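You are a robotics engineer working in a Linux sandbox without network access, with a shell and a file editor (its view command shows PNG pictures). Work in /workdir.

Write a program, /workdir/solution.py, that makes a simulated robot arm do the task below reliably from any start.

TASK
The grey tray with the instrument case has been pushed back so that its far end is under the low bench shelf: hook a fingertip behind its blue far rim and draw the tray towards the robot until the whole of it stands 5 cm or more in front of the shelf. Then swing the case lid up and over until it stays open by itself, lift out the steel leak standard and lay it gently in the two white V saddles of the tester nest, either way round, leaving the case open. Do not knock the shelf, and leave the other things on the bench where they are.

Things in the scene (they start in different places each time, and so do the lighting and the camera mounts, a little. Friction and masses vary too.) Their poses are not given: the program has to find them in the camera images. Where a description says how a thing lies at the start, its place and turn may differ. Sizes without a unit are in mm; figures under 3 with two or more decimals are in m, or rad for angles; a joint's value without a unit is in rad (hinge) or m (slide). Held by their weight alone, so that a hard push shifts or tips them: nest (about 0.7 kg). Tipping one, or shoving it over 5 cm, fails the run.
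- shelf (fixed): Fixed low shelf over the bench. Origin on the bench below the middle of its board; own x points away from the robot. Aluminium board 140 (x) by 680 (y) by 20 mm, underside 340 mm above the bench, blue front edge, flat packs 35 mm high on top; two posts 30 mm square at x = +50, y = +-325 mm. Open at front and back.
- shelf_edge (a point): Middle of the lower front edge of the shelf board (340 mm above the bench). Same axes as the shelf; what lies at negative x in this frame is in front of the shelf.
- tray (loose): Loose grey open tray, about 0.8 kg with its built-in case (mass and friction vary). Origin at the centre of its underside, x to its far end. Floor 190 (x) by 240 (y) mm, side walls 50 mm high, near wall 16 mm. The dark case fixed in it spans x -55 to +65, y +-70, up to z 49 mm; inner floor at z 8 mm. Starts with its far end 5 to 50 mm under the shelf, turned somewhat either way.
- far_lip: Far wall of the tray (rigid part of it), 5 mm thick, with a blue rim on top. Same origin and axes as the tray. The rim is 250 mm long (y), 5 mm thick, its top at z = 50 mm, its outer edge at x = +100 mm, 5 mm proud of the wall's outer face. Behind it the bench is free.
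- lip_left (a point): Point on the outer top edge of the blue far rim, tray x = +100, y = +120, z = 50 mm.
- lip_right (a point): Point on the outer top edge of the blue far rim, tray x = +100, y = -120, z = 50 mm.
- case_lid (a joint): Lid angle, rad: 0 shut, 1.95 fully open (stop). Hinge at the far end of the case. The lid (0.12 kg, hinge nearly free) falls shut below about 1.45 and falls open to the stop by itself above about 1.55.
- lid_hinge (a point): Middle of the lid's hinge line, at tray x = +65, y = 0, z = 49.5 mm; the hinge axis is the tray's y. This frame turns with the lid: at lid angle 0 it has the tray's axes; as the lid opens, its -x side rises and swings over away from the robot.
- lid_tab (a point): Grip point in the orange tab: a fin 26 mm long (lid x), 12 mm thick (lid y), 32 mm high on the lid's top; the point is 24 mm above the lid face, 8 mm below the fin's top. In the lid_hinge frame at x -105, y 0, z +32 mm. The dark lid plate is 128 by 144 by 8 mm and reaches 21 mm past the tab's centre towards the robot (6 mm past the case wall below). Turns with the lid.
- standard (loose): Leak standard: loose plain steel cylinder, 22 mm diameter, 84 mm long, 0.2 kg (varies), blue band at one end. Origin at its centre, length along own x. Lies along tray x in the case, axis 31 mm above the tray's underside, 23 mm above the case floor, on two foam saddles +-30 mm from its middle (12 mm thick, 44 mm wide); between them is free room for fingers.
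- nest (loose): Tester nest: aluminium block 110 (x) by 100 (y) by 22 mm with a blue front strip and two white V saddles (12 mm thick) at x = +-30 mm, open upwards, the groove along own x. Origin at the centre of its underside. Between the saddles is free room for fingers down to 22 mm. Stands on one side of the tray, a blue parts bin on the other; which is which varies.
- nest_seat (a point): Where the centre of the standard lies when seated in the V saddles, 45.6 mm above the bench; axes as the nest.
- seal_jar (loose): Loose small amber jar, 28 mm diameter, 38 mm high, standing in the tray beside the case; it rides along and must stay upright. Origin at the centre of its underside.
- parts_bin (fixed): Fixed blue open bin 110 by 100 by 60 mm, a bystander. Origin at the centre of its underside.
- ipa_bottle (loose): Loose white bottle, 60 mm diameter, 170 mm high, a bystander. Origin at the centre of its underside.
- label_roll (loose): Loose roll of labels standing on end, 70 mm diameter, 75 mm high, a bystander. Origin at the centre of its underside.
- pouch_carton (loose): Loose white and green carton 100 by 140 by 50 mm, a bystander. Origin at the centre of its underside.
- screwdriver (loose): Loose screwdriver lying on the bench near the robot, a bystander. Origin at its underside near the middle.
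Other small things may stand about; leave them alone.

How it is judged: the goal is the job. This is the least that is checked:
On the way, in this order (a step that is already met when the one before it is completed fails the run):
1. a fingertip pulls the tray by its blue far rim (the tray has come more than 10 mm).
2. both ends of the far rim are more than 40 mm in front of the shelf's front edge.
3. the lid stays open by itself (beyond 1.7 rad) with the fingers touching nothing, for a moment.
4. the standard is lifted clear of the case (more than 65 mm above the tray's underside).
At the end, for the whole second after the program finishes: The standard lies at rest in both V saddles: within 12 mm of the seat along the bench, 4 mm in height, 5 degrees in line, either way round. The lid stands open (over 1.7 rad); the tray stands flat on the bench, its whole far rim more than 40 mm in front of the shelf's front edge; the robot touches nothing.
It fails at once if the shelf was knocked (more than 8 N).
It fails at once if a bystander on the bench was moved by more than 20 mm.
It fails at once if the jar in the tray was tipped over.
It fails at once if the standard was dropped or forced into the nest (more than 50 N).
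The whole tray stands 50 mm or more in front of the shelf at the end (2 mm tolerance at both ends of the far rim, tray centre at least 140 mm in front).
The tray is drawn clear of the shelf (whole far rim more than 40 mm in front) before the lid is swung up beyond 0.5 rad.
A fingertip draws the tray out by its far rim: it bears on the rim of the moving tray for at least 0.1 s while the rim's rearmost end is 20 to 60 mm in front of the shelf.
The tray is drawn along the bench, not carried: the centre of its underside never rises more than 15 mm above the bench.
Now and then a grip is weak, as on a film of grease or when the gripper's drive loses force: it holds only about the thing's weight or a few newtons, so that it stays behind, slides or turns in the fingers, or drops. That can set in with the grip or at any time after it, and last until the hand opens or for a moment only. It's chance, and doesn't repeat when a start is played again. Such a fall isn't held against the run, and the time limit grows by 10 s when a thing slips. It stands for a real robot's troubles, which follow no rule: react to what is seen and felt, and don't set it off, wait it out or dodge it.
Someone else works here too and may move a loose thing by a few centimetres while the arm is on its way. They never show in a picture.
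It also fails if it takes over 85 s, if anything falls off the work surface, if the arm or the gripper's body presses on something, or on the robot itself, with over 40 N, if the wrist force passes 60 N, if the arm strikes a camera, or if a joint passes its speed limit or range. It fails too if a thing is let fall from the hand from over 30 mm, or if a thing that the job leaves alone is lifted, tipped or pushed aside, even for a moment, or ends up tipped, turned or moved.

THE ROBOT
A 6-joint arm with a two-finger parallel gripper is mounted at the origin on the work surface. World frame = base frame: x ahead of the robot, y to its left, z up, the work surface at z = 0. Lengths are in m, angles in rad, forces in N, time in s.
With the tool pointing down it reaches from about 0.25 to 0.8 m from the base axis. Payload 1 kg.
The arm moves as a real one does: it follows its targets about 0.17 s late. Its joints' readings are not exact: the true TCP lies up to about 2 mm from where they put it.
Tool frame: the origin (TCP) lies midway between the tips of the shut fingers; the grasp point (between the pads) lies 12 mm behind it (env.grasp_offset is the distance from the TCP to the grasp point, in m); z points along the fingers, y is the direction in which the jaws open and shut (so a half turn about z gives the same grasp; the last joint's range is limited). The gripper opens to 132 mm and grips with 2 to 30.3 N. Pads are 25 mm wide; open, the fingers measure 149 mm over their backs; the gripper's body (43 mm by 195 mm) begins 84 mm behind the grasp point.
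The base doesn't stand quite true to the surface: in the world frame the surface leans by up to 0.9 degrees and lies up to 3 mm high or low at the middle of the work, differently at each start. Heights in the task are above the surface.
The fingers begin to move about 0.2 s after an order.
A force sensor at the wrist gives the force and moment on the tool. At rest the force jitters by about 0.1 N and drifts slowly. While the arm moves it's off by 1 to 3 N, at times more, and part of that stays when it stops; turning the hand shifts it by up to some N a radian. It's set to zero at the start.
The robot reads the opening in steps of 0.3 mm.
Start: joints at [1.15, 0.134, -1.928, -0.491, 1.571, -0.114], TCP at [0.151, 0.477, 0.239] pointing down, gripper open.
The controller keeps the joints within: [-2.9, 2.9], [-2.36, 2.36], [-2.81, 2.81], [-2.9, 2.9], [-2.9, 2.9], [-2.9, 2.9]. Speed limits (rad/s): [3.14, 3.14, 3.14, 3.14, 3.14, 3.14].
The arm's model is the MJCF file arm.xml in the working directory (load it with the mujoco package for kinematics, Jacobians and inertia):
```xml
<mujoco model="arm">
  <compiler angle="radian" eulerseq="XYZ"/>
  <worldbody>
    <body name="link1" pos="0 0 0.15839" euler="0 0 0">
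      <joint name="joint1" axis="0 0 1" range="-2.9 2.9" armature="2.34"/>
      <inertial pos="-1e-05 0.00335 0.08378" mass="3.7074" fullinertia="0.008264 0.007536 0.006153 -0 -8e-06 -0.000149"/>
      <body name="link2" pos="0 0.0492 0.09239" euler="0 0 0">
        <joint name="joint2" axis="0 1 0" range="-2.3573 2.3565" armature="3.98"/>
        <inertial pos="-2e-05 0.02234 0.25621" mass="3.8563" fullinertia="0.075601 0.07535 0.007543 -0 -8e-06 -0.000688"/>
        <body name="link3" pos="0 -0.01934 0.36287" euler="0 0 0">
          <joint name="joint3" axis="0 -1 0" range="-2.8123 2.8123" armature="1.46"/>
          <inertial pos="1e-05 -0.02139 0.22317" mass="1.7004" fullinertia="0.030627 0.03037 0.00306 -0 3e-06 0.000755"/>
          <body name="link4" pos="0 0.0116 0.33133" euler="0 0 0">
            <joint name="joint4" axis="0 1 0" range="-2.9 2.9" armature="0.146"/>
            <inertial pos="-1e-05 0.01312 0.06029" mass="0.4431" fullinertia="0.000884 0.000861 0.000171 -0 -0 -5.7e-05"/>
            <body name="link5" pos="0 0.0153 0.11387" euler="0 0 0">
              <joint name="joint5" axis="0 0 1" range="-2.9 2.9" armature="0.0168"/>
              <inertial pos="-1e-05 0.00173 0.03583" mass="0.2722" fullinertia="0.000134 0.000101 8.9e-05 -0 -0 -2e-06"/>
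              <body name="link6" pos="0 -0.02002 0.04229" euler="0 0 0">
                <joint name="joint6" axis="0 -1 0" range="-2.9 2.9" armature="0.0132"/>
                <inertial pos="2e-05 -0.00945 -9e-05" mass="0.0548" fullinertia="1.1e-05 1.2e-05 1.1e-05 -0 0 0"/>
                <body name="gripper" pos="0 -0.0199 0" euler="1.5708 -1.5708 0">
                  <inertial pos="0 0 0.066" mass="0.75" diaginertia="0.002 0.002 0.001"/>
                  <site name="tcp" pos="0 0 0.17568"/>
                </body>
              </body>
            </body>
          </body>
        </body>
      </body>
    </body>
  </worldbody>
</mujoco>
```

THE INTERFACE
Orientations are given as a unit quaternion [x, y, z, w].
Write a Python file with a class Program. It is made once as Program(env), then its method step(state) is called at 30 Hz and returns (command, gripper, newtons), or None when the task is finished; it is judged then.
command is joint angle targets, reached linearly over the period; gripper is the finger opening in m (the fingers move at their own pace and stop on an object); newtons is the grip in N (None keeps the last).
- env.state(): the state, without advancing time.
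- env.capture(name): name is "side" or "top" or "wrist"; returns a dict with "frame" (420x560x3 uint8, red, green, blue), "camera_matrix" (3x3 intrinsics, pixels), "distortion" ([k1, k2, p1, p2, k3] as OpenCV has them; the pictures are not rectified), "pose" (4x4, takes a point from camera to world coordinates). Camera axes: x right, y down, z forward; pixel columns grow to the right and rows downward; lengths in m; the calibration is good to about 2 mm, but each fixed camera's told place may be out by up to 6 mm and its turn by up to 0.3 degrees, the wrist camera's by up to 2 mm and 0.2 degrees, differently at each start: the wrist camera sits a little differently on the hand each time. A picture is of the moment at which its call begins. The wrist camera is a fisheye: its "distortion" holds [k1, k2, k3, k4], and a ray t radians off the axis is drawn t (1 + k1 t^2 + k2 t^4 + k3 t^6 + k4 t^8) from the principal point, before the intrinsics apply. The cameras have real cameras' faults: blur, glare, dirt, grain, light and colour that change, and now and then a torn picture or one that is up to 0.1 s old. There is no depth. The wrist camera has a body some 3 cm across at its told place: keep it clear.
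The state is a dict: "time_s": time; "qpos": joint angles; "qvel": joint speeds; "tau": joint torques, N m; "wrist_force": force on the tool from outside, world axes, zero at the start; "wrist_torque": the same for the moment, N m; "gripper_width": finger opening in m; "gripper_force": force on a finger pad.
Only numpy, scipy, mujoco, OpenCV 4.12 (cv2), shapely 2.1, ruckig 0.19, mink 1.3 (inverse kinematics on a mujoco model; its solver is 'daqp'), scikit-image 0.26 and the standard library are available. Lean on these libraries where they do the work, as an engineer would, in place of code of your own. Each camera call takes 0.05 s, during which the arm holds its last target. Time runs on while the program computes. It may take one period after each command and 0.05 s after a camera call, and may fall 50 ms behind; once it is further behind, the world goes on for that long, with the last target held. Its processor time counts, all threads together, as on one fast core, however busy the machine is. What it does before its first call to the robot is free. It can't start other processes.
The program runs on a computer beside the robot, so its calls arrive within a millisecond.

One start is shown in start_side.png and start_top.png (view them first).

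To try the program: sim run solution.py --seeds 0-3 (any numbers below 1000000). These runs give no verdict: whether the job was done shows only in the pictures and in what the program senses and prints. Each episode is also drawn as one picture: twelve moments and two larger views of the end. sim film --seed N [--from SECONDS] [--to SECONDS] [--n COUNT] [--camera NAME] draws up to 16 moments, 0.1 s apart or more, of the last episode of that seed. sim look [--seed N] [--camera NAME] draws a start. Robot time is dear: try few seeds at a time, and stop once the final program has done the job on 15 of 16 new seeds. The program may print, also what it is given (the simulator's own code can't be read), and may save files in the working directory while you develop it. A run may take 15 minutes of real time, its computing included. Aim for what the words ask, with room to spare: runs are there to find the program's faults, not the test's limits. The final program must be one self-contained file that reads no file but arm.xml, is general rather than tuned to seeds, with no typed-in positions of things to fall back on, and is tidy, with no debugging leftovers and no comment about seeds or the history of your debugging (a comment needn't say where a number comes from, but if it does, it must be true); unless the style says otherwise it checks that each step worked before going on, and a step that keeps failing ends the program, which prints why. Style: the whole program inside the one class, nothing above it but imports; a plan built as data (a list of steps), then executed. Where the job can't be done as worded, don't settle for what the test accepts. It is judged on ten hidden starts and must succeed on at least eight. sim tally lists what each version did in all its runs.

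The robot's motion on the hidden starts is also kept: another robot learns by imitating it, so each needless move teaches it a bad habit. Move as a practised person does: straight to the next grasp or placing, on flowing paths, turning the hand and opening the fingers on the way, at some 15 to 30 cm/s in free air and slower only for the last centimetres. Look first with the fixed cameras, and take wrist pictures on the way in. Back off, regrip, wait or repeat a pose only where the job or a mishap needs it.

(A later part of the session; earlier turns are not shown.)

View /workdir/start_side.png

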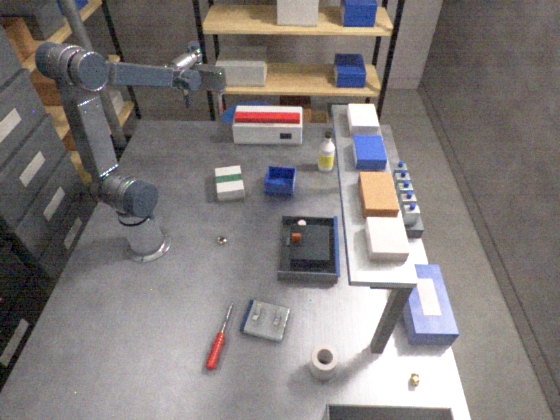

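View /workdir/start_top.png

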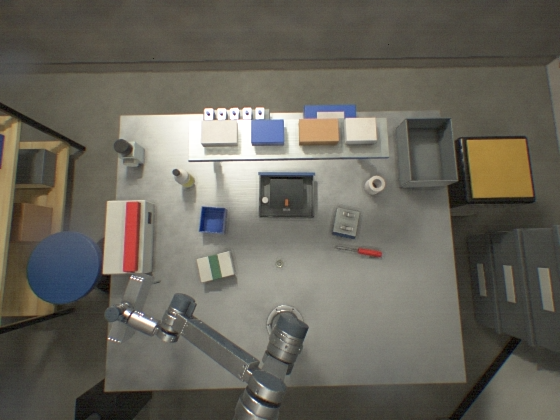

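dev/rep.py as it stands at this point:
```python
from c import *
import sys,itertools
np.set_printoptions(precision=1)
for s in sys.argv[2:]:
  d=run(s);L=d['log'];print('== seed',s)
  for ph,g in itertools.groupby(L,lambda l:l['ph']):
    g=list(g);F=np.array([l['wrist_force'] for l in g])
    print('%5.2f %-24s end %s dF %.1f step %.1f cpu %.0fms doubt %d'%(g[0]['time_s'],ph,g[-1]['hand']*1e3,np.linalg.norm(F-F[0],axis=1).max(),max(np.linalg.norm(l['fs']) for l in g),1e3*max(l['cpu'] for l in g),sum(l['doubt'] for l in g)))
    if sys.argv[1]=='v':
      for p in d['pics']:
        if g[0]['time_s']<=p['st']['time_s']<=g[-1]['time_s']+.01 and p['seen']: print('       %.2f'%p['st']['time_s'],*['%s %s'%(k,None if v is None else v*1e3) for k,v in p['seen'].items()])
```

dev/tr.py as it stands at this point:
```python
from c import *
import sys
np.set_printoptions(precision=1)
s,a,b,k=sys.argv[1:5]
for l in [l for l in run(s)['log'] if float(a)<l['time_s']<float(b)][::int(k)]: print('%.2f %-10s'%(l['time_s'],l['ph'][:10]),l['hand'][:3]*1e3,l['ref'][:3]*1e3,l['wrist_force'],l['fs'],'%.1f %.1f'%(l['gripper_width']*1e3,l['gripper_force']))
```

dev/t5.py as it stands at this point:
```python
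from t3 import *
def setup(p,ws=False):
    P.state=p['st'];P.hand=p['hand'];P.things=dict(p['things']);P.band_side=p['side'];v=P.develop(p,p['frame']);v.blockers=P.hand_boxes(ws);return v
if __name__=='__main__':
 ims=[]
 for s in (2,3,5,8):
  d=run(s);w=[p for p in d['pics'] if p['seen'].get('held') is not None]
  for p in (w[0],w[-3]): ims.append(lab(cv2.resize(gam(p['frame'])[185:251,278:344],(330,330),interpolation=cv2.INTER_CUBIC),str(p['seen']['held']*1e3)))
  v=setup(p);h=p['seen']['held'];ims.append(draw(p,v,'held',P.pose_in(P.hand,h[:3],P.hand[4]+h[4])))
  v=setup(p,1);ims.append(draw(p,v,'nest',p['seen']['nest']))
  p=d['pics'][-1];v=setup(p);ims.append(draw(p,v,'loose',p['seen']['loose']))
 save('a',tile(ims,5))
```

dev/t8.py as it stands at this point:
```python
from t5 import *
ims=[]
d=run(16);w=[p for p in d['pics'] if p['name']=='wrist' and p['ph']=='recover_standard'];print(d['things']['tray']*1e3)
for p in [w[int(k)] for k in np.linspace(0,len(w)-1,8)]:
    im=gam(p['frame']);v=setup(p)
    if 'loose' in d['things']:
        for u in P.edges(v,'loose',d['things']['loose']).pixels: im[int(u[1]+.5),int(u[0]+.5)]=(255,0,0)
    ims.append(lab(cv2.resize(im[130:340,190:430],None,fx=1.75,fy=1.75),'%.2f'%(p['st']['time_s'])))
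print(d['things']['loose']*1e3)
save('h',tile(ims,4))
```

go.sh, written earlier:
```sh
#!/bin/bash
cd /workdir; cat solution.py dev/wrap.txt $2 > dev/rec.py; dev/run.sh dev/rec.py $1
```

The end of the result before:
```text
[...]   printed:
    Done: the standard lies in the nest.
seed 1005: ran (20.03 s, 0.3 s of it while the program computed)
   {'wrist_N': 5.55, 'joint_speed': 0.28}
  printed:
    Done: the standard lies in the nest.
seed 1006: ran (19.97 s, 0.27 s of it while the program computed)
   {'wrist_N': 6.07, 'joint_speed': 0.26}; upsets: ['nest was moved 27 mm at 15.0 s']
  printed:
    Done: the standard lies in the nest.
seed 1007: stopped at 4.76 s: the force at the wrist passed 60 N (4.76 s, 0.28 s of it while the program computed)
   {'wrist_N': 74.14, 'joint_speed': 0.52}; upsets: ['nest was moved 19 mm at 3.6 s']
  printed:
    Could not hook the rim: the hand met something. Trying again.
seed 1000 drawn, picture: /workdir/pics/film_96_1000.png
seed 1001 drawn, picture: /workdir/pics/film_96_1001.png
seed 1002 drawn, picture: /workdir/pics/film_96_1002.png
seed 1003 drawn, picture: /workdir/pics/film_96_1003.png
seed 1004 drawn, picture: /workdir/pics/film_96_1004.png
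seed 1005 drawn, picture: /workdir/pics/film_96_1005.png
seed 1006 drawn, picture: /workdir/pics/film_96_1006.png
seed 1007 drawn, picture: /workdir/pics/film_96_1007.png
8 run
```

```bash
cd /workdir; sim film --seed 1007 --from 3.4 --to 4.76 --n 8 --camera side; cd dev; cat > f3.txt <<'E'
    def fault(s,r):
        if s.state['time_s']>13.5 or s.ph=='recover_tray':
            f='/workdir/data/run_%d.pkl'%time.time_ns();pickle.dump(dict(log=s.log,pics=s.pics,things=s.things),open(f,'wb'));print(f);return None
        return r
E
./go.sh 1000,1007 dev/f3.txt; python rep.py v 1007; python tr.py 1007 3.8 5 1; cat > t8.py <<'E'
from t5 import *
d=run(1007);print(d['things'],d['pics'][6]['things']['tray']);w=d['pics']
ims=[gam(p['frame']) for p in (w[0],w[3],w[-1])]
w=[p for p in run(1000)['pics'] if 'open lid' in p['seen']]
for p in w:
    v=setup(p);lid=P.lid_frame(1.95);print(p['st']['time_s'],P.sample(v.blue,P.project(v,P.to_world(lid,[[(-.06,0,0),(-.03,0,0)]])))*100)
ims+=[w[0]['frame'],w[2]['frame'],w[-1]['frame']]
save('h',tile(ims,3))
E
python t8.py
```

View /workdir/pics/h.png

```text
picture: /workdir/pics/part_3_1007.png
seed 1000: ran (14.82 s, 0.28 s of it while the program computed)
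  peaks (forces smoothed over 0.04 s; joint_speed as a share of its limit): {'wrist_N': 7.39, 'joint_speed': 0.25}; upsets: ['nest was moved 30 mm at 1.6 s']
  printed:
    Could not swing the lid: the lid did not stay open. Trying again.
seed 1007: ran (4.79 s, 0.31 s of it while the program computed)
  peaks (forces smoothed over 0.04 s; joint_speed as a share of its limit): {'wrist_N': 74.72, 'joint_speed': 0.52}; upsets: ['nest was moved 19 mm at 3.6 s']
  printed:
    Could not hook the rim: the hand met something. Trying again.
seed 1000 drawn, picture: /workdir/pics/film_98_1000.png
seed 1007 drawn, picture: /workdir/pics/film_98_1007.png
2 run
== seed 1007
 0.00 survey                   end [ 150.8  476.1  249.1 1264.    -2.4] dF 0.0 step 0.0 cpu 349ms doubt 0
 0.64 hook_rim                 end [ 722.9 -188.   105.6   10.9  450.5] dF 6.4 step 2.9 cpu 39ms doubt 0
       3.44 tray None
       3.69 tray None
       3.94 tray None
       4.19 tray None
       4.44 tray None
       4.69 tray None
 4.78 recover_tray             end [ 737.6 -190.7  100.8   -1.4  447.1] dF 0.0 step 0.0 cpu 1ms doubt 0
3.81 hook_rim   [ 575.5 -124.   150.3] [ 627.4 -186.3  137.5] [-0.5  6.  -1.3] [ 0.1  1.5 -0.3] 99.9 0.0
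3.84 hook_rim   [ 580.1 -130.6  149.1] [ 633.4 -186.2  135.4] [ 0.1  5.7 -1.3] [ 0.   2.8 -0.7] 99.9 0.0
3.88 hook_rim   [ 584.8 -137.3  148. ] [ 639.4 -186.1  133.4] [ 0.6  5.3 -1.2] [ 0.5  2.6 -0.7] 99.9 0.0
3.91 hook_rim   [ 589.7 -144.1  146.8] [ 649.9 -185.9  129.9] [ 0.2  6.  -1.9] [ 0.6  2.7 -1. ] 99.9 0.0
3.94 hook_rim   [ 594.7 -151.1  145.7] [ 660.4 -185.8  126.3] [ 1.5  4.3 -1.8] [ 1.1  2.2 -1.5] 99.9 0.0
4.03 hook_rim   [ 608.1 -167.2  142.7] [ 666.4 -185.7  124.3] [ 1.5  3.6 -0.9] [ 1.7  0.9 -1. ] 99.9 0.0
4.06 hook_rim   [ 613.2 -172.4  141.7] [ 672.4 -185.6  122.3] [ 0.6  2.7 -0.5] [ 1.3  0.  -0.4] 99.9 0.0
4.09 hook_rim   [ 618.1 -176.5  140.6] [ 678.4 -185.5  120.2] [ 0.7  2.8 -0.7] [ 0.8 -0.4 -0.2] 99.9 0.0
4.12 hook_rim   [ 623.2 -179.5  139.2] [ 684.4 -185.4  118.2] [-0.1  2.6 -1.3] [ 0.3 -0.5 -0.4] 99.9 0.0
4.16 hook_rim   [ 628.4 -182.1  137.4] [ 694.9 -185.3  114.7] [ 0.7  3.  -1.8] [ 0.4 -0.4 -0.8] 99.9 0.0
4.19 hook_rim   [ 633.7 -184.5  135.6] [ 705.4 -185.1  111.1] [-0.5  3.3  0.8] [ 0.2 -0.3  0.4] 99.9 0.0
4.28 hook_rim   [ 648.7 -187.9  130.6] [ 711.4 -185.   109.1] [ 0.5  4.  -0.1] [-0.1  0.2  1.3] 99.9 0.0
4.31 hook_rim   [ 654.6 -188.3  128.8] [ 717.4 -185.   107.1] [0.9 3.3 0.4] [0.6 0.2 1.1] 99.9 0.0
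4.34 hook_rim   [ 660.1 -188.5  126.9] [ 723.4 -184.9  105. ] [ 1.4  3.4 -0.4] [0.9 0.2 0.9] 99.9 0.0
4.38 hook_rim   [ 665.7 -188.5  124.9] [ 729.4 -184.8  103. ] [-0.1  4.   0.2] [0.3 0.5 0.8] 99.9 0.0
4.41 hook_rim   [ 671.6 -188.5  122.9] [ 739.9 -184.6   99.5] [ 0.4  4.8 -0.9] [-0.3  1.4  0.5] 99.9 0.0
4.44 hook_rim   [ 677.7 -188.4  120.9] [ 750.4 -184.5   95.9] [ 0.5  3.  -0.9] [0.  0.9 0. ] 99.9 0.0
4.53 hook_rim   [ 693.7 -188.3  115.6] [ 756.4 -184.4   93.9] [ 1.5  4.7 -1.5] [ 0.5  0.8 -0.3] 99.9 0.0
4.56 hook_rim   [ 699.7 -188.3  113.7] [ 762.4 -184.3   91.9] [-0.7  5.4 -1.2] [-0.1  1.9 -0.6] 99.9 0.0
4.59 hook_rim   [ 705.3 -188.2  111.8] [ 768.4 -184.2   89.8] [-0.   4.  -1.1] [-0.9  1.4 -0.3] 99.9 0.0
4.62 hook_rim   [ 710.9 -188.1  109.8] [ 770.9 -184.2   87.8] [-0.4  3.1 -0.3] [-0.7  0.2  0.1] 99.9 0.0
4.66 hook_rim   [ 716.8 -188.1  107.7] [ 770.9 -184.2   83.7] [ 0.2  3.3 -1.1] [-0.6 -0.2  0.2] 99.9 0.0
4.69 hook_rim   [ 722.9 -188.   105.6] [ 770.9 -184.2   79.7] [-0.7  3.6 -0.6] [-0.8 -0.   0.1] 99.9 0.0
4.78 recover_tr [ 737.6 -190.7  100.8] [ 733.  -190.7  102.1] [-103.9   22.9   53.8] [0. 0. 0.] 94.2 53.0
{'shelf': array([0.6, 0.1, 0. , 0. , 0. ]), 'tray': array([ 0.6, -0.2,  0. ,  0. ,  0. ]), 'bin': array([ 0.5,  0.4,  0. , -0.1,  0. ]), 'carton': array([0.3, 0.3, 0. , 0.2, 0. ]), 'screwdriver': array([ 0.3, -0.4,  0. ,  0.1,  0. ]), 'nest': array([ 0.4, -0.3,  0. , -0. ,  0. ])} [ 0.6 -0.2  0.   0.   0. ]
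11.3333 [[-126.7  -25.2]]
11.5833 [[-83.5  -3.4]]
11.8333 [[-29.4   1.2]]
12.0833 [[-2.8  5.6]]
12.3333 [[-4.4  4.9]]
12.5833 [[ 0.8 -0.6]]
12.8333 [[-1.4 -0.5]]
13.0833 [[-1.2 -0.4]]
13.3333 [[-1.4  2.8]]
```

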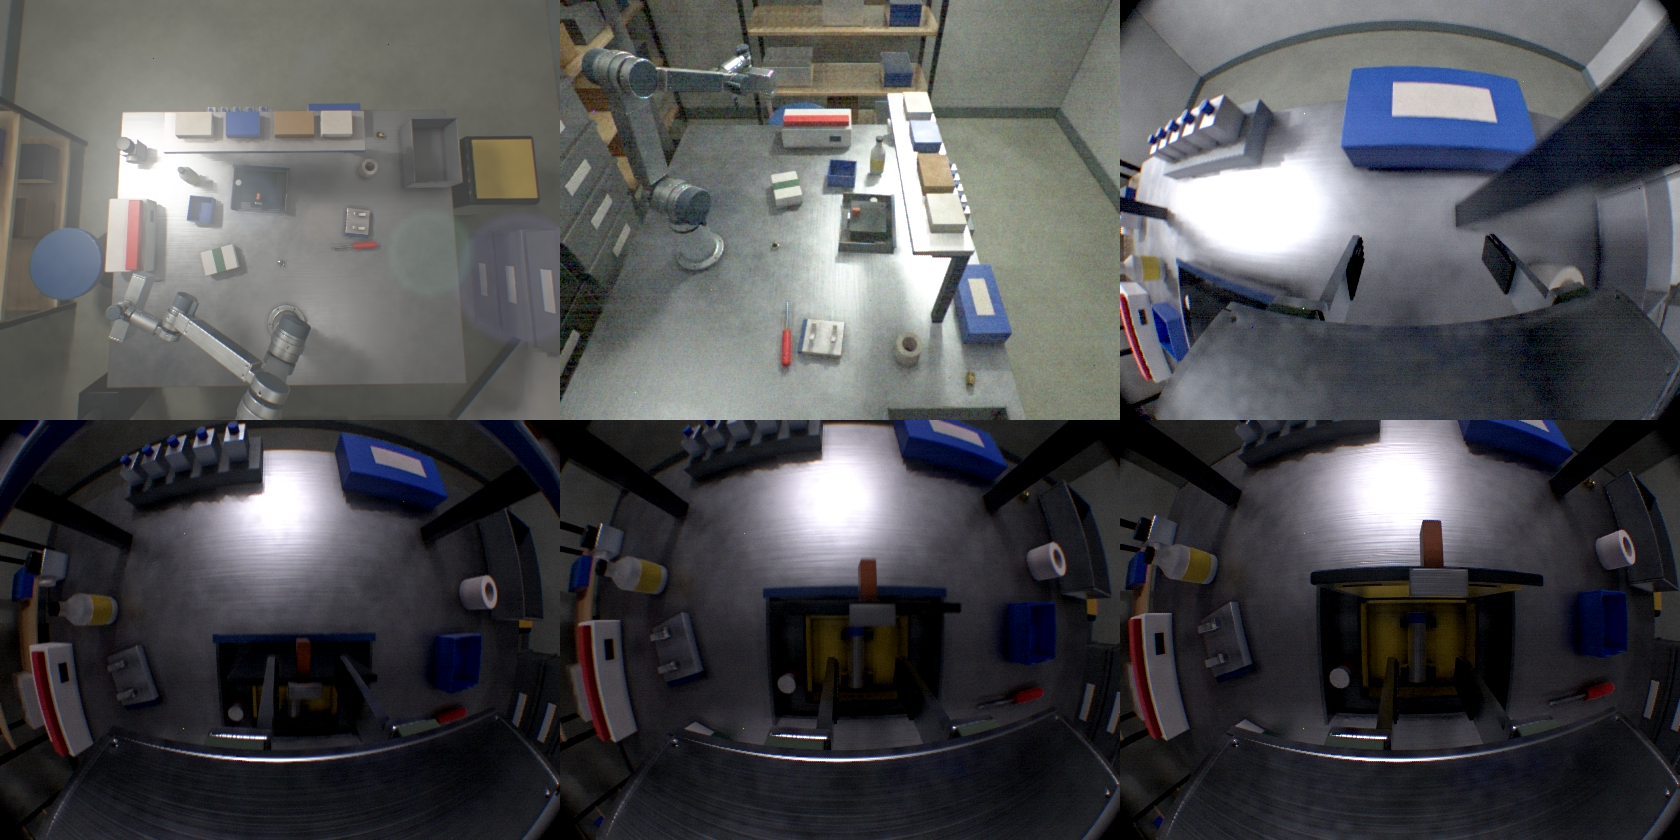

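```bash
cd /workdir; sim film --seed 1000 --from 9.9 --to 12.1 --n 12 --camera wrist; cd dev; python rep.py v 1000 | sed -n '/draw/,/swing/p'; python tr.py 1000 8 11.8 3
```

View /workdir/pics/part_4_1000.png

View /workdir/pics/film_96_1000.png

```text
picture: /workdir/pics/part_4_1000.png
 4.55 draw_tray                end [553.3  -3.6  80.9   0.2 450.3] dF 3.5 step 3.1 cpu 23ms doubt 0
       6.45 tray [442.4  -4.2  -0.8  -7.6  -0. ]
 6.67 grip_tab                 end [402.6  -3.6  91.3  -5.4 160.5] dF 2.7 step 2.0 cpu 30ms doubt 0
       6.70 tray [442.6  -4.   -1.1  -4.9  -0. ]
       6.95 tray [442.2  -3.9  -1.   -2.4  -0. ]
       7.20 tray [442.   -2.3  -1.8  -4.8   0. ]
       7.45 tray [443.1  -1.2  -2.5  -2.    0. ]
       7.70 tray [443.4  -1.3  -2.1  -2.3   0. ]
 7.92 check_tab_gripped        end [402.4  -3.2  82.1  -3.4 160.9] dF 3.4 step 2.6 cpu 5ms doubt 0
 8.40 swing_lid                end [488.1  -0.2 193.1  -0.  265.6] dF 7.8 step 7.6 cpu 6ms doubt 0
8.03 check_tab_ [402.1  -3.6  83.3] [402.2  -2.2  81.7] [-3.6 -5.1  0.2] [ 0.1 -0.1 -0.2] 46.1 0.0
8.13 check_tab_ [402.1  -3.6  81.9] [402.2  -2.2  81.7] [-3.6 -4.1  0.1] [0.2 0.2 0. ] 45.1 0.0
8.23 check_tab_ [402.4  -3.5  82.1] [402.2  -2.2  81.7] [-3.6 -4.4  0.2] [ 0.2 -0.  -0.1] 27.4 0.0
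8.33 check_tab_ [402.4  -3.2  82.2] [402.2  -2.2  81.7] [-4.1 -3.6 -0. ] [ 0.4  1.1 -0.5] 12.4 4.5
8.43 swing_lid  [402.5  -3.1  82.1] [405.3  -1.2  87.6] [-3.9 -5.3  1.2] [-0.6 -1.1  0.9] 12.4 4.5
8.53 swing_lid  [402.5  -2.9  82.1] [409.9  -1.2  97.7] [-3.9 -5.7  2.3] [-0.4 -1.5  1.8] 12.0 4.5
8.63 swing_lid  [402.4  -2.5  82. ] [415.9  -1.2 108.1] [-2.2 -6.2  4.8] [ 0.7 -2.   3.1] 12.0 4.5
8.73 swing_lid  [401.3  -1.3  82.5] [422.5  -1.2 117. ] [-2.8 -4.4 -2.5] [ 1.4 -0.2 -1.6] 12.0 4.5
8.83 swing_lid  [403.7  -0.7  89.2] [430.6  -1.2 126. ] [-6.1 -5.1 -0.9] [-1.7  0.1 -2.4] 12.0 4.5
8.93 swing_lid  [409.3  -0.5  99. ] [438.9  -1.3 133.4] [-5.2 -6.  -0.7] [-1.8 -0.5 -1.6] 12.0 4.5
9.03 swing_lid  [416.1  -0.4 108.7] [448.7  -1.3 140.4] [-5.8 -5.1 -0.9] [-1.6  0.5 -1.8] 12.0 4.5
9.13 swing_lid  [423.7  -0.3 117.5] [458.3  -1.3 145.9] [-5.3 -3.2  0.5] [-1.2  1.9 -0.4] 12.0 4.5
9.23 swing_lid  [432.1  -0.3 125.5] [469.3  -1.3 150.7] [-6.2 -5.1 -1.2] [-1.5  0.6 -0.4] 12.0 4.5
9.33 swing_lid  [441.3  -0.2 132.6] [479.9  -1.3 154.1] [-4.9 -5.  -0.2] [-0.2  0.1  0.1] 12.0 4.5
9.43 swing_lid  [451.2  -0.2 138.8] [491.7  -1.4 156.6] [-5.3 -4.8  0. ] [-0.4 -0.   1.4] 12.0 4.5
9.53 swing_lid  [462.   -0.2 145.8] [502.8  -1.4 157.6] [-4.2 -4.6  0.6] [0.7 0.5 0.5] 12.0 4.5
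9.63 swing_lid  [473.5  -0.3 151.4] [514.8  -1.4 157.6] [-5.6 -3.6  3.2] [-0.5  1.5  3.9] 12.0 4.5
9.73 swing_lid  [485.2  -0.4 154.9] [525.9  -1.4 156.3] [-6.9 -5.1  5.7] [-1.2  0.2  5.4] 12.0 4.5
9.83 swing_lid  [497.2  -0.5 157.2] [537.6  -1.5 153.7] [-6.4 -4.4  6.7] [-1.2  0.1  6.7] 12.0 4.5
9.93 swing_lid  [509.3  -0.5 158.4] [548.2  -1.5 150.2] [-5.5 -3.3  7.2] [-0.5  0.8  7.4] 12.0 4.5
10.03 swing_lid  [521.1  -0.6 158.1] [553.3  -1.5 148.1] [-5.2 -4.3  7.6] [0.2 0.5 6.1] 12.0 4.5
10.13 swing_lid  [532.8  -0.6 156.4] [553.3  -1.5 148.1] [-3.1 -4.9  7.4] [ 2.1 -0.6  3.6] 12.0 4.5
10.23 swing_lid  [543.4  -0.7 153.8] [553.3  -1.5 148.1] [-1.9 -3.9  8.2] [3.2 0.2 2. ] 12.0 4.5
10.33 swing_lid  [550.4  -0.7 151.4] [553.3  -1.5 148.1] [-1.9 -3.6  6.7] [3.4 0.8 0.2] 12.0 4.5
10.43 swing_lid  [552.9  -0.7 150.4] [553.3  -1.5 148.1] [-2.4 -4.3  6.7] [ 3.4  0.3 -0.6] 12.0 4.5
10.53 swing_lid  [552.1  -0.7 148.4] [552.7  -1.5 156.8] [-3.6 -4.4  0.1] [0. 0. 0.] 20.4 0.0
10.63 swing_lid  [551.9  -0.8 147.4] [551.7  -1.5 169.7] [-3.3 -4.5  0.2] [0. 0. 0.] 40.4 0.0
10.73 swing_lid  [551.9  -0.8 147.4] [550.8  -1.5 182.7] [-3.5 -4.3  0.2] [0. 0. 0.] 45.4 0.0
10.83 swing_lid  [552.6  -0.9 151.9] [549.9  -1.5 195.7] [-3.9 -4.2  0. ] [0. 0. 0.] 45.8 0.0
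10.93 swing_lid  [552.8  -0.7 164.2] [541.4  -1.5 202.1] [-3.4 -2.6  0.2] [0.5 1.3 0.5] 46.1 0.0
11.03 swing_lid  [551.6   0.1 177.8] [522.6  -1.4 200.1] [-4.8 -3.1  0.4] [-0.6  1.5  0.6] 46.1 0.0
11.13 swing_lid  [549.8   0.4 190.6] [503.7  -1.4 198.1] [-3.6 -4.7 -0.3] [ 0.1 -0.5 -0.4] 46.1 0.0
11.23 swing_lid  [543.2  -0.  199.1] [484.8  -1.4 196.1] [-3.7 -4.5 -0.7] [-0.1 -0.7 -0.5] 46.1 0.0
11.33 swing_lid  [529.1  -0.2 200.9] [471.5  -1.3 173.4] [-3.8 -3.5  0.9] [-0.1  0.7  0.5] 46.1 0.0
11.48 swing_lid  [502.2  -0.1 198.1] [462.8  -1.3 156.5] [-4.  -2.8  1. ] [-0.8  1.5  0.2] 46.1 0.0
11.58 swing_lid  [488.1  -0.2 193.1] [449.8  -1.3 131.2] [-4.8 -4.   1.2] [-0.5 -0.3  1. ] 46.1 0.0
11.73 check_lid_ [472.3  -0.2 175.4] [448.1  -1.3 127.9] [-3.2 -4.   0.4] [-0.4 -0.9  0.3] 46.1 0.0
```

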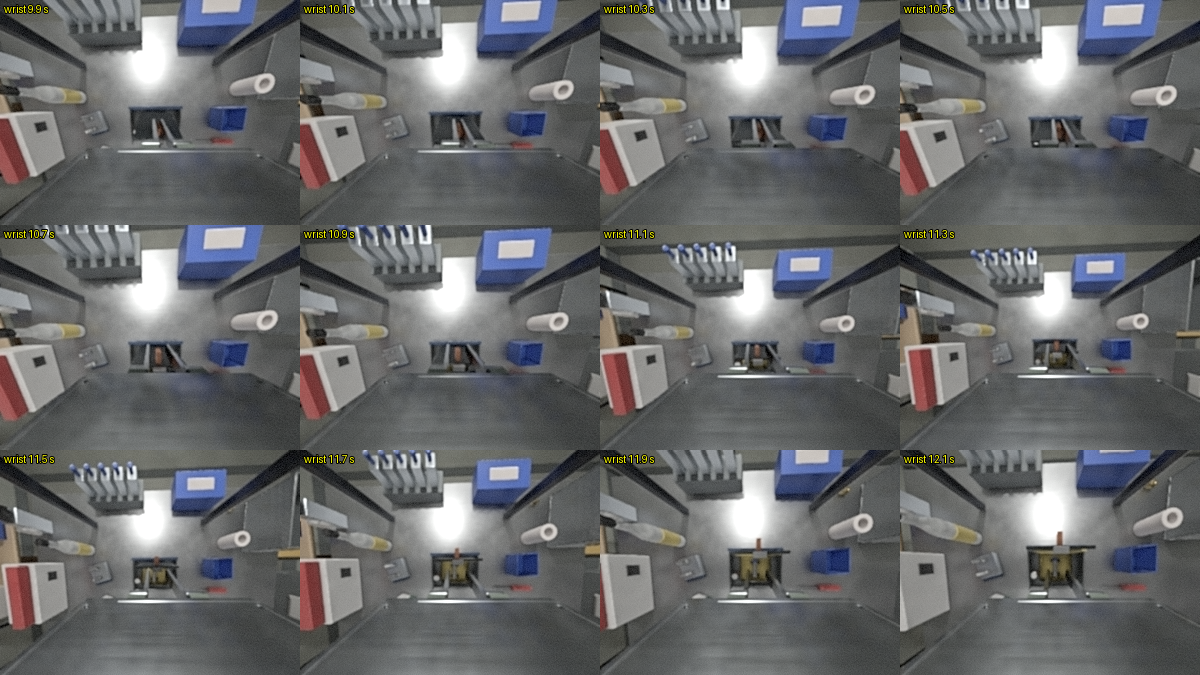

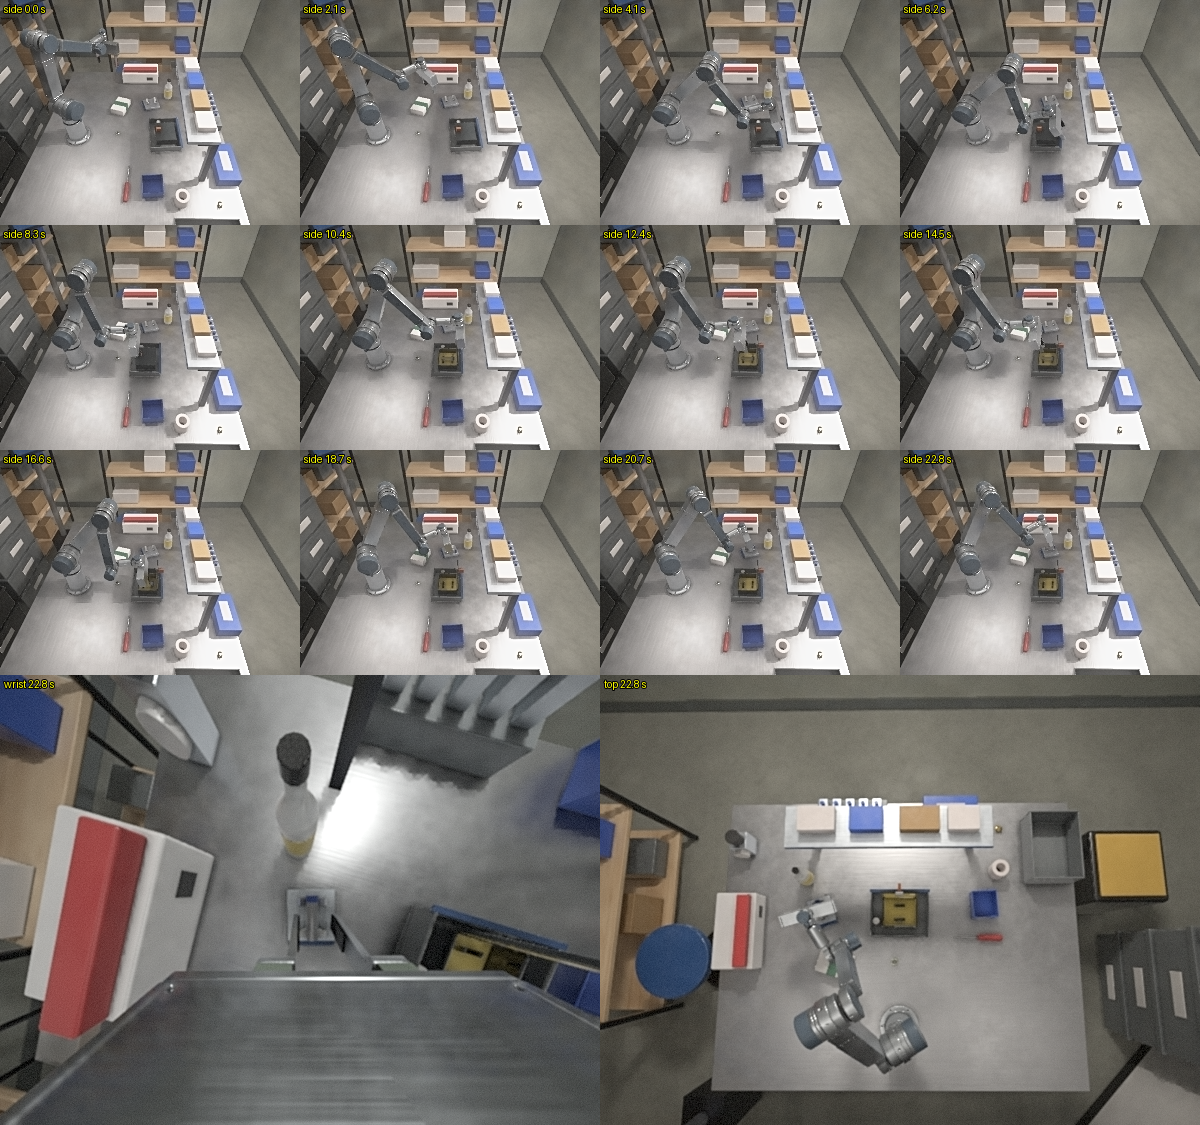

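```bash
cd /workdir/dev; cat > t11.py <<'E'
from t5 import *
import sys
P.BOXES=dict(P.BOXES,tab=[((-.118,-.006,.008),(-.092,.006,.04),-1),((-.126,-.072,0),(.002,.072,.008),0)],rim=P.BOXES['tray'][:1])
for s in sys.argv[1:]:
  ims=[]
  for p in run(s)['pics']:
    if p['ph']!='swing_lid':continue
    v=setup(p);T=P.things['tray'];r,q=P.refine(v,'rim',P.snap(v,'rim',T,.016,(0,))[0],(.02,.02,1e-4,.1,1e-5))
    h=P.to_local(T,P.hand[:3])-P.HINGE;a=np.arctan2(h[2],-h[0])
    if q>.5:P.things['tray']=r
    A=np.arange(0,2,.01);sc=[P.snap(v,'tab',P.lid_frame(x),0,(0,),.002)[1] for x in A];b=A[np.argmax(sc)]
    print('%.2f hand polar %.2f r %.1f lid %.2f (%.2f) diff %.2f'%(p['st']['time_s'],a,np.hypot(h[0],h[2])*1e3,b,max(sc),a-b),'tray',(r-T)[:2]*1e3,'%.2f w %.0f'%(q,p['st']['gripper_width']*1e3),p['st']['wrist_force'])
E
mk(){ cat > f3.txt <<E
    TAB=(-.105,0,$1);TAB_GRIP=$2
    def fault(s,r):
        if s.ph=='swing_lid' and not s.sightings: s.watch('open lid')
        if s.ph in('check_lid_open','grip_standard','recover_lid'):
            f='/workdir/data/run_%d.pkl'%time.time_ns();pickle.dump(dict(log=s.log,pics=s.pics,things=s.things),open(f,'wb'));print(f);return None
        return r
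E
}; mk .034 4.5; ./go.sh 1000 dev/f3.txt | head -2; python t11.py 1000; cp ../data/s1000.pkl ../data/s1000a.pkl; mk .029 7; ./go.sh 1000 dev/f3.txt | head -2; python t11.py 1000
```

```text
seed 1000: ran (12.98 s, 0.28 s of it while the program computed)
  peaks (forces smoothed over 0.04 s; joint_speed as a share of its limit): {'wrist_N': 7.46, 'joint_speed': 0.23}; upsets: ['nest was moved 30 mm at 1.6 s']
8.47 hand polar 0.32 r 111.2 lid 0.00 (0.46) diff 0.32 tray [ 0.5 -4.8] 1.00 w 12 [-4.2 -5.6  1.5]
8.72 hand polar 0.31 r 112.2 lid 0.00 (0.47) diff 0.31 tray [-0.6 -3.7] 1.00 w 12 [-2.6 -4.7 -2.1]
8.97 hand polar 0.51 r 111.1 lid 0.17 (0.47) diff 0.34 tray [ 0.8 -2.7] 1.00 w 12 [-4.7 -5.3 -0.6]
9.22 hand polar 0.78 r 109.0 lid 0.42 (0.57) diff 0.36 tray [ 3.7 -2.4] 1.00 w 12 [-6.  -4.6 -1.4]
9.47 hand polar 1.05 r 107.7 lid 0.63 (0.60) diff 0.42 tray [ 8.2 -3. ] 1.00 w 12 [-5.9 -4.6 -1.5]
9.72 hand polar 1.34 r 109.7 lid 0.91 (0.41) diff 0.43 tray [10.  -3.4] 1.00 w 12 [-6.3 -4.6  4.8]
9.97 hand polar 1.62 r 111.0 lid 1.14 (0.34) diff 0.48 tray [12.4 -3.5] 1.00 w 12 [-5.1 -3.1  8.4]
10.22 hand polar 1.88 r 112.0 lid 1.40 (0.39) diff 0.48 tray [12.3 -3.7] 1.00 w 12 [-2.1 -3.6  8.8]
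10.47 hand polar 1.98 r 112.3 lid 1.51 (0.37) diff 0.47 tray [12.4 -4.1] 1.00 w 12 [-1.9 -4.   6.9]
10.72 hand polar 1.98 r 109.2 lid 1.50 (0.37) diff 0.48 tray [12.4 -3.7] 1.00 w 44 [-3.5 -4.7  0.4]
10.97 hand polar 1.94 r 122.6 lid 1.49 (0.37) diff 0.45 tray [12.4 -4.1] 1.00 w 46 [-2.5 -2.4 -0.5]
11.22 hand polar 1.84 r 152.0 lid 1.53 (0.41) diff 0.31 tray [12.9 -3.9] 1.00 w 46 [-3.6 -4.7 -0.5]
11.47 hand polar 1.61 r 152.5 lid 1.50 (0.37) diff 0.11 tray [12.3 -3.7] 0.95 w 46 [-3.5 -2.6 -0.4]
seed 1000: ran (12.99 s, 0.29 s of it while the program computed)
  peaks (forces smoothed over 0.04 s; joint_speed as a share of its limit): {'wrist_N': 7.96, 'joint_speed': 0.23}; upsets: ['nest was moved 30 mm at 1.6 s']
8.47 hand polar 0.28 r 109.7 lid 0.00 (0.44) diff 0.28 tray [ 0.6 -4.4] 1.00 w 12 [-4.4 -5.5  1.8]
8.72 hand polar 0.28 r 110.7 lid 0.00 (0.46) diff 0.28 tray [-0.6 -3.5] 1.00 w 12 [-2.2 -4.7 -1.1]
8.97 hand polar 0.47 r 110.1 lid 0.15 (0.47) diff 0.32 tray [ 0.1 -2.5] 1.00 w 12 [-5.2 -5.2 -1.1]
9.22 hand polar 0.73 r 108.0 lid 0.40 (0.56) diff 0.33 tray [ 2.4 -2.8] 1.00 w 12 [-5.8 -5.1 -1.8]
9.47 hand polar 1.00 r 106.1 lid 0.62 (0.60) diff 0.38 tray [ 6.  -2.5] 1.00 w 12 [-5.4 -4.9 -1.7]
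9.72 hand polar 1.29 r 107.9 lid 0.92 (0.40) diff 0.37 tray [ 7.  -3.6] 1.00 w 12 [-6.2 -4.7  2.8]
9.97 hand polar 1.57 r 109.2 lid 1.17 (0.36) diff 0.40 tray [ 8.9 -3.5] 1.00 w 12 [-6.1 -3.1  8.8]
10.22 hand polar 1.83 r 110.7 lid 1.41 (0.37) diff 0.42 tray [ 8.8 -3.5] 1.00 w 12 [-2.5 -4.   9. ]
10.47 hand polar 1.94 r 111.2 lid 1.52 (0.39) diff 0.42 tray [ 9.  -3.6] 1.00 w 12 [-2.5 -4.3  7.7]
10.72 hand polar 1.94 r 108.0 lid 1.52 (0.37) diff 0.42 tray [ 9.  -3.9] 1.00 w 44 [-3.5 -4.2  0.6]
10.97 hand polar 1.90 r 121.2 lid 1.61 (0.35) diff 0.29 tray [ 9.3 -3.9] 1.00 w 46 [-3.5 -2.9  0.4]
11.22 hand polar 1.81 r 151.0 lid 1.60 (0.39) diff 0.21 tray [ 9.4 -3.8] 0.97 w 46 [-3.6 -5.  -0.5]
11.47 hand polar 1.58 r 151.9 lid 1.68 (0.39) diff -0.10 tray [ 9.1 -3.6] 0.92 w 46 [-4.2 -3.9  0.2]
```

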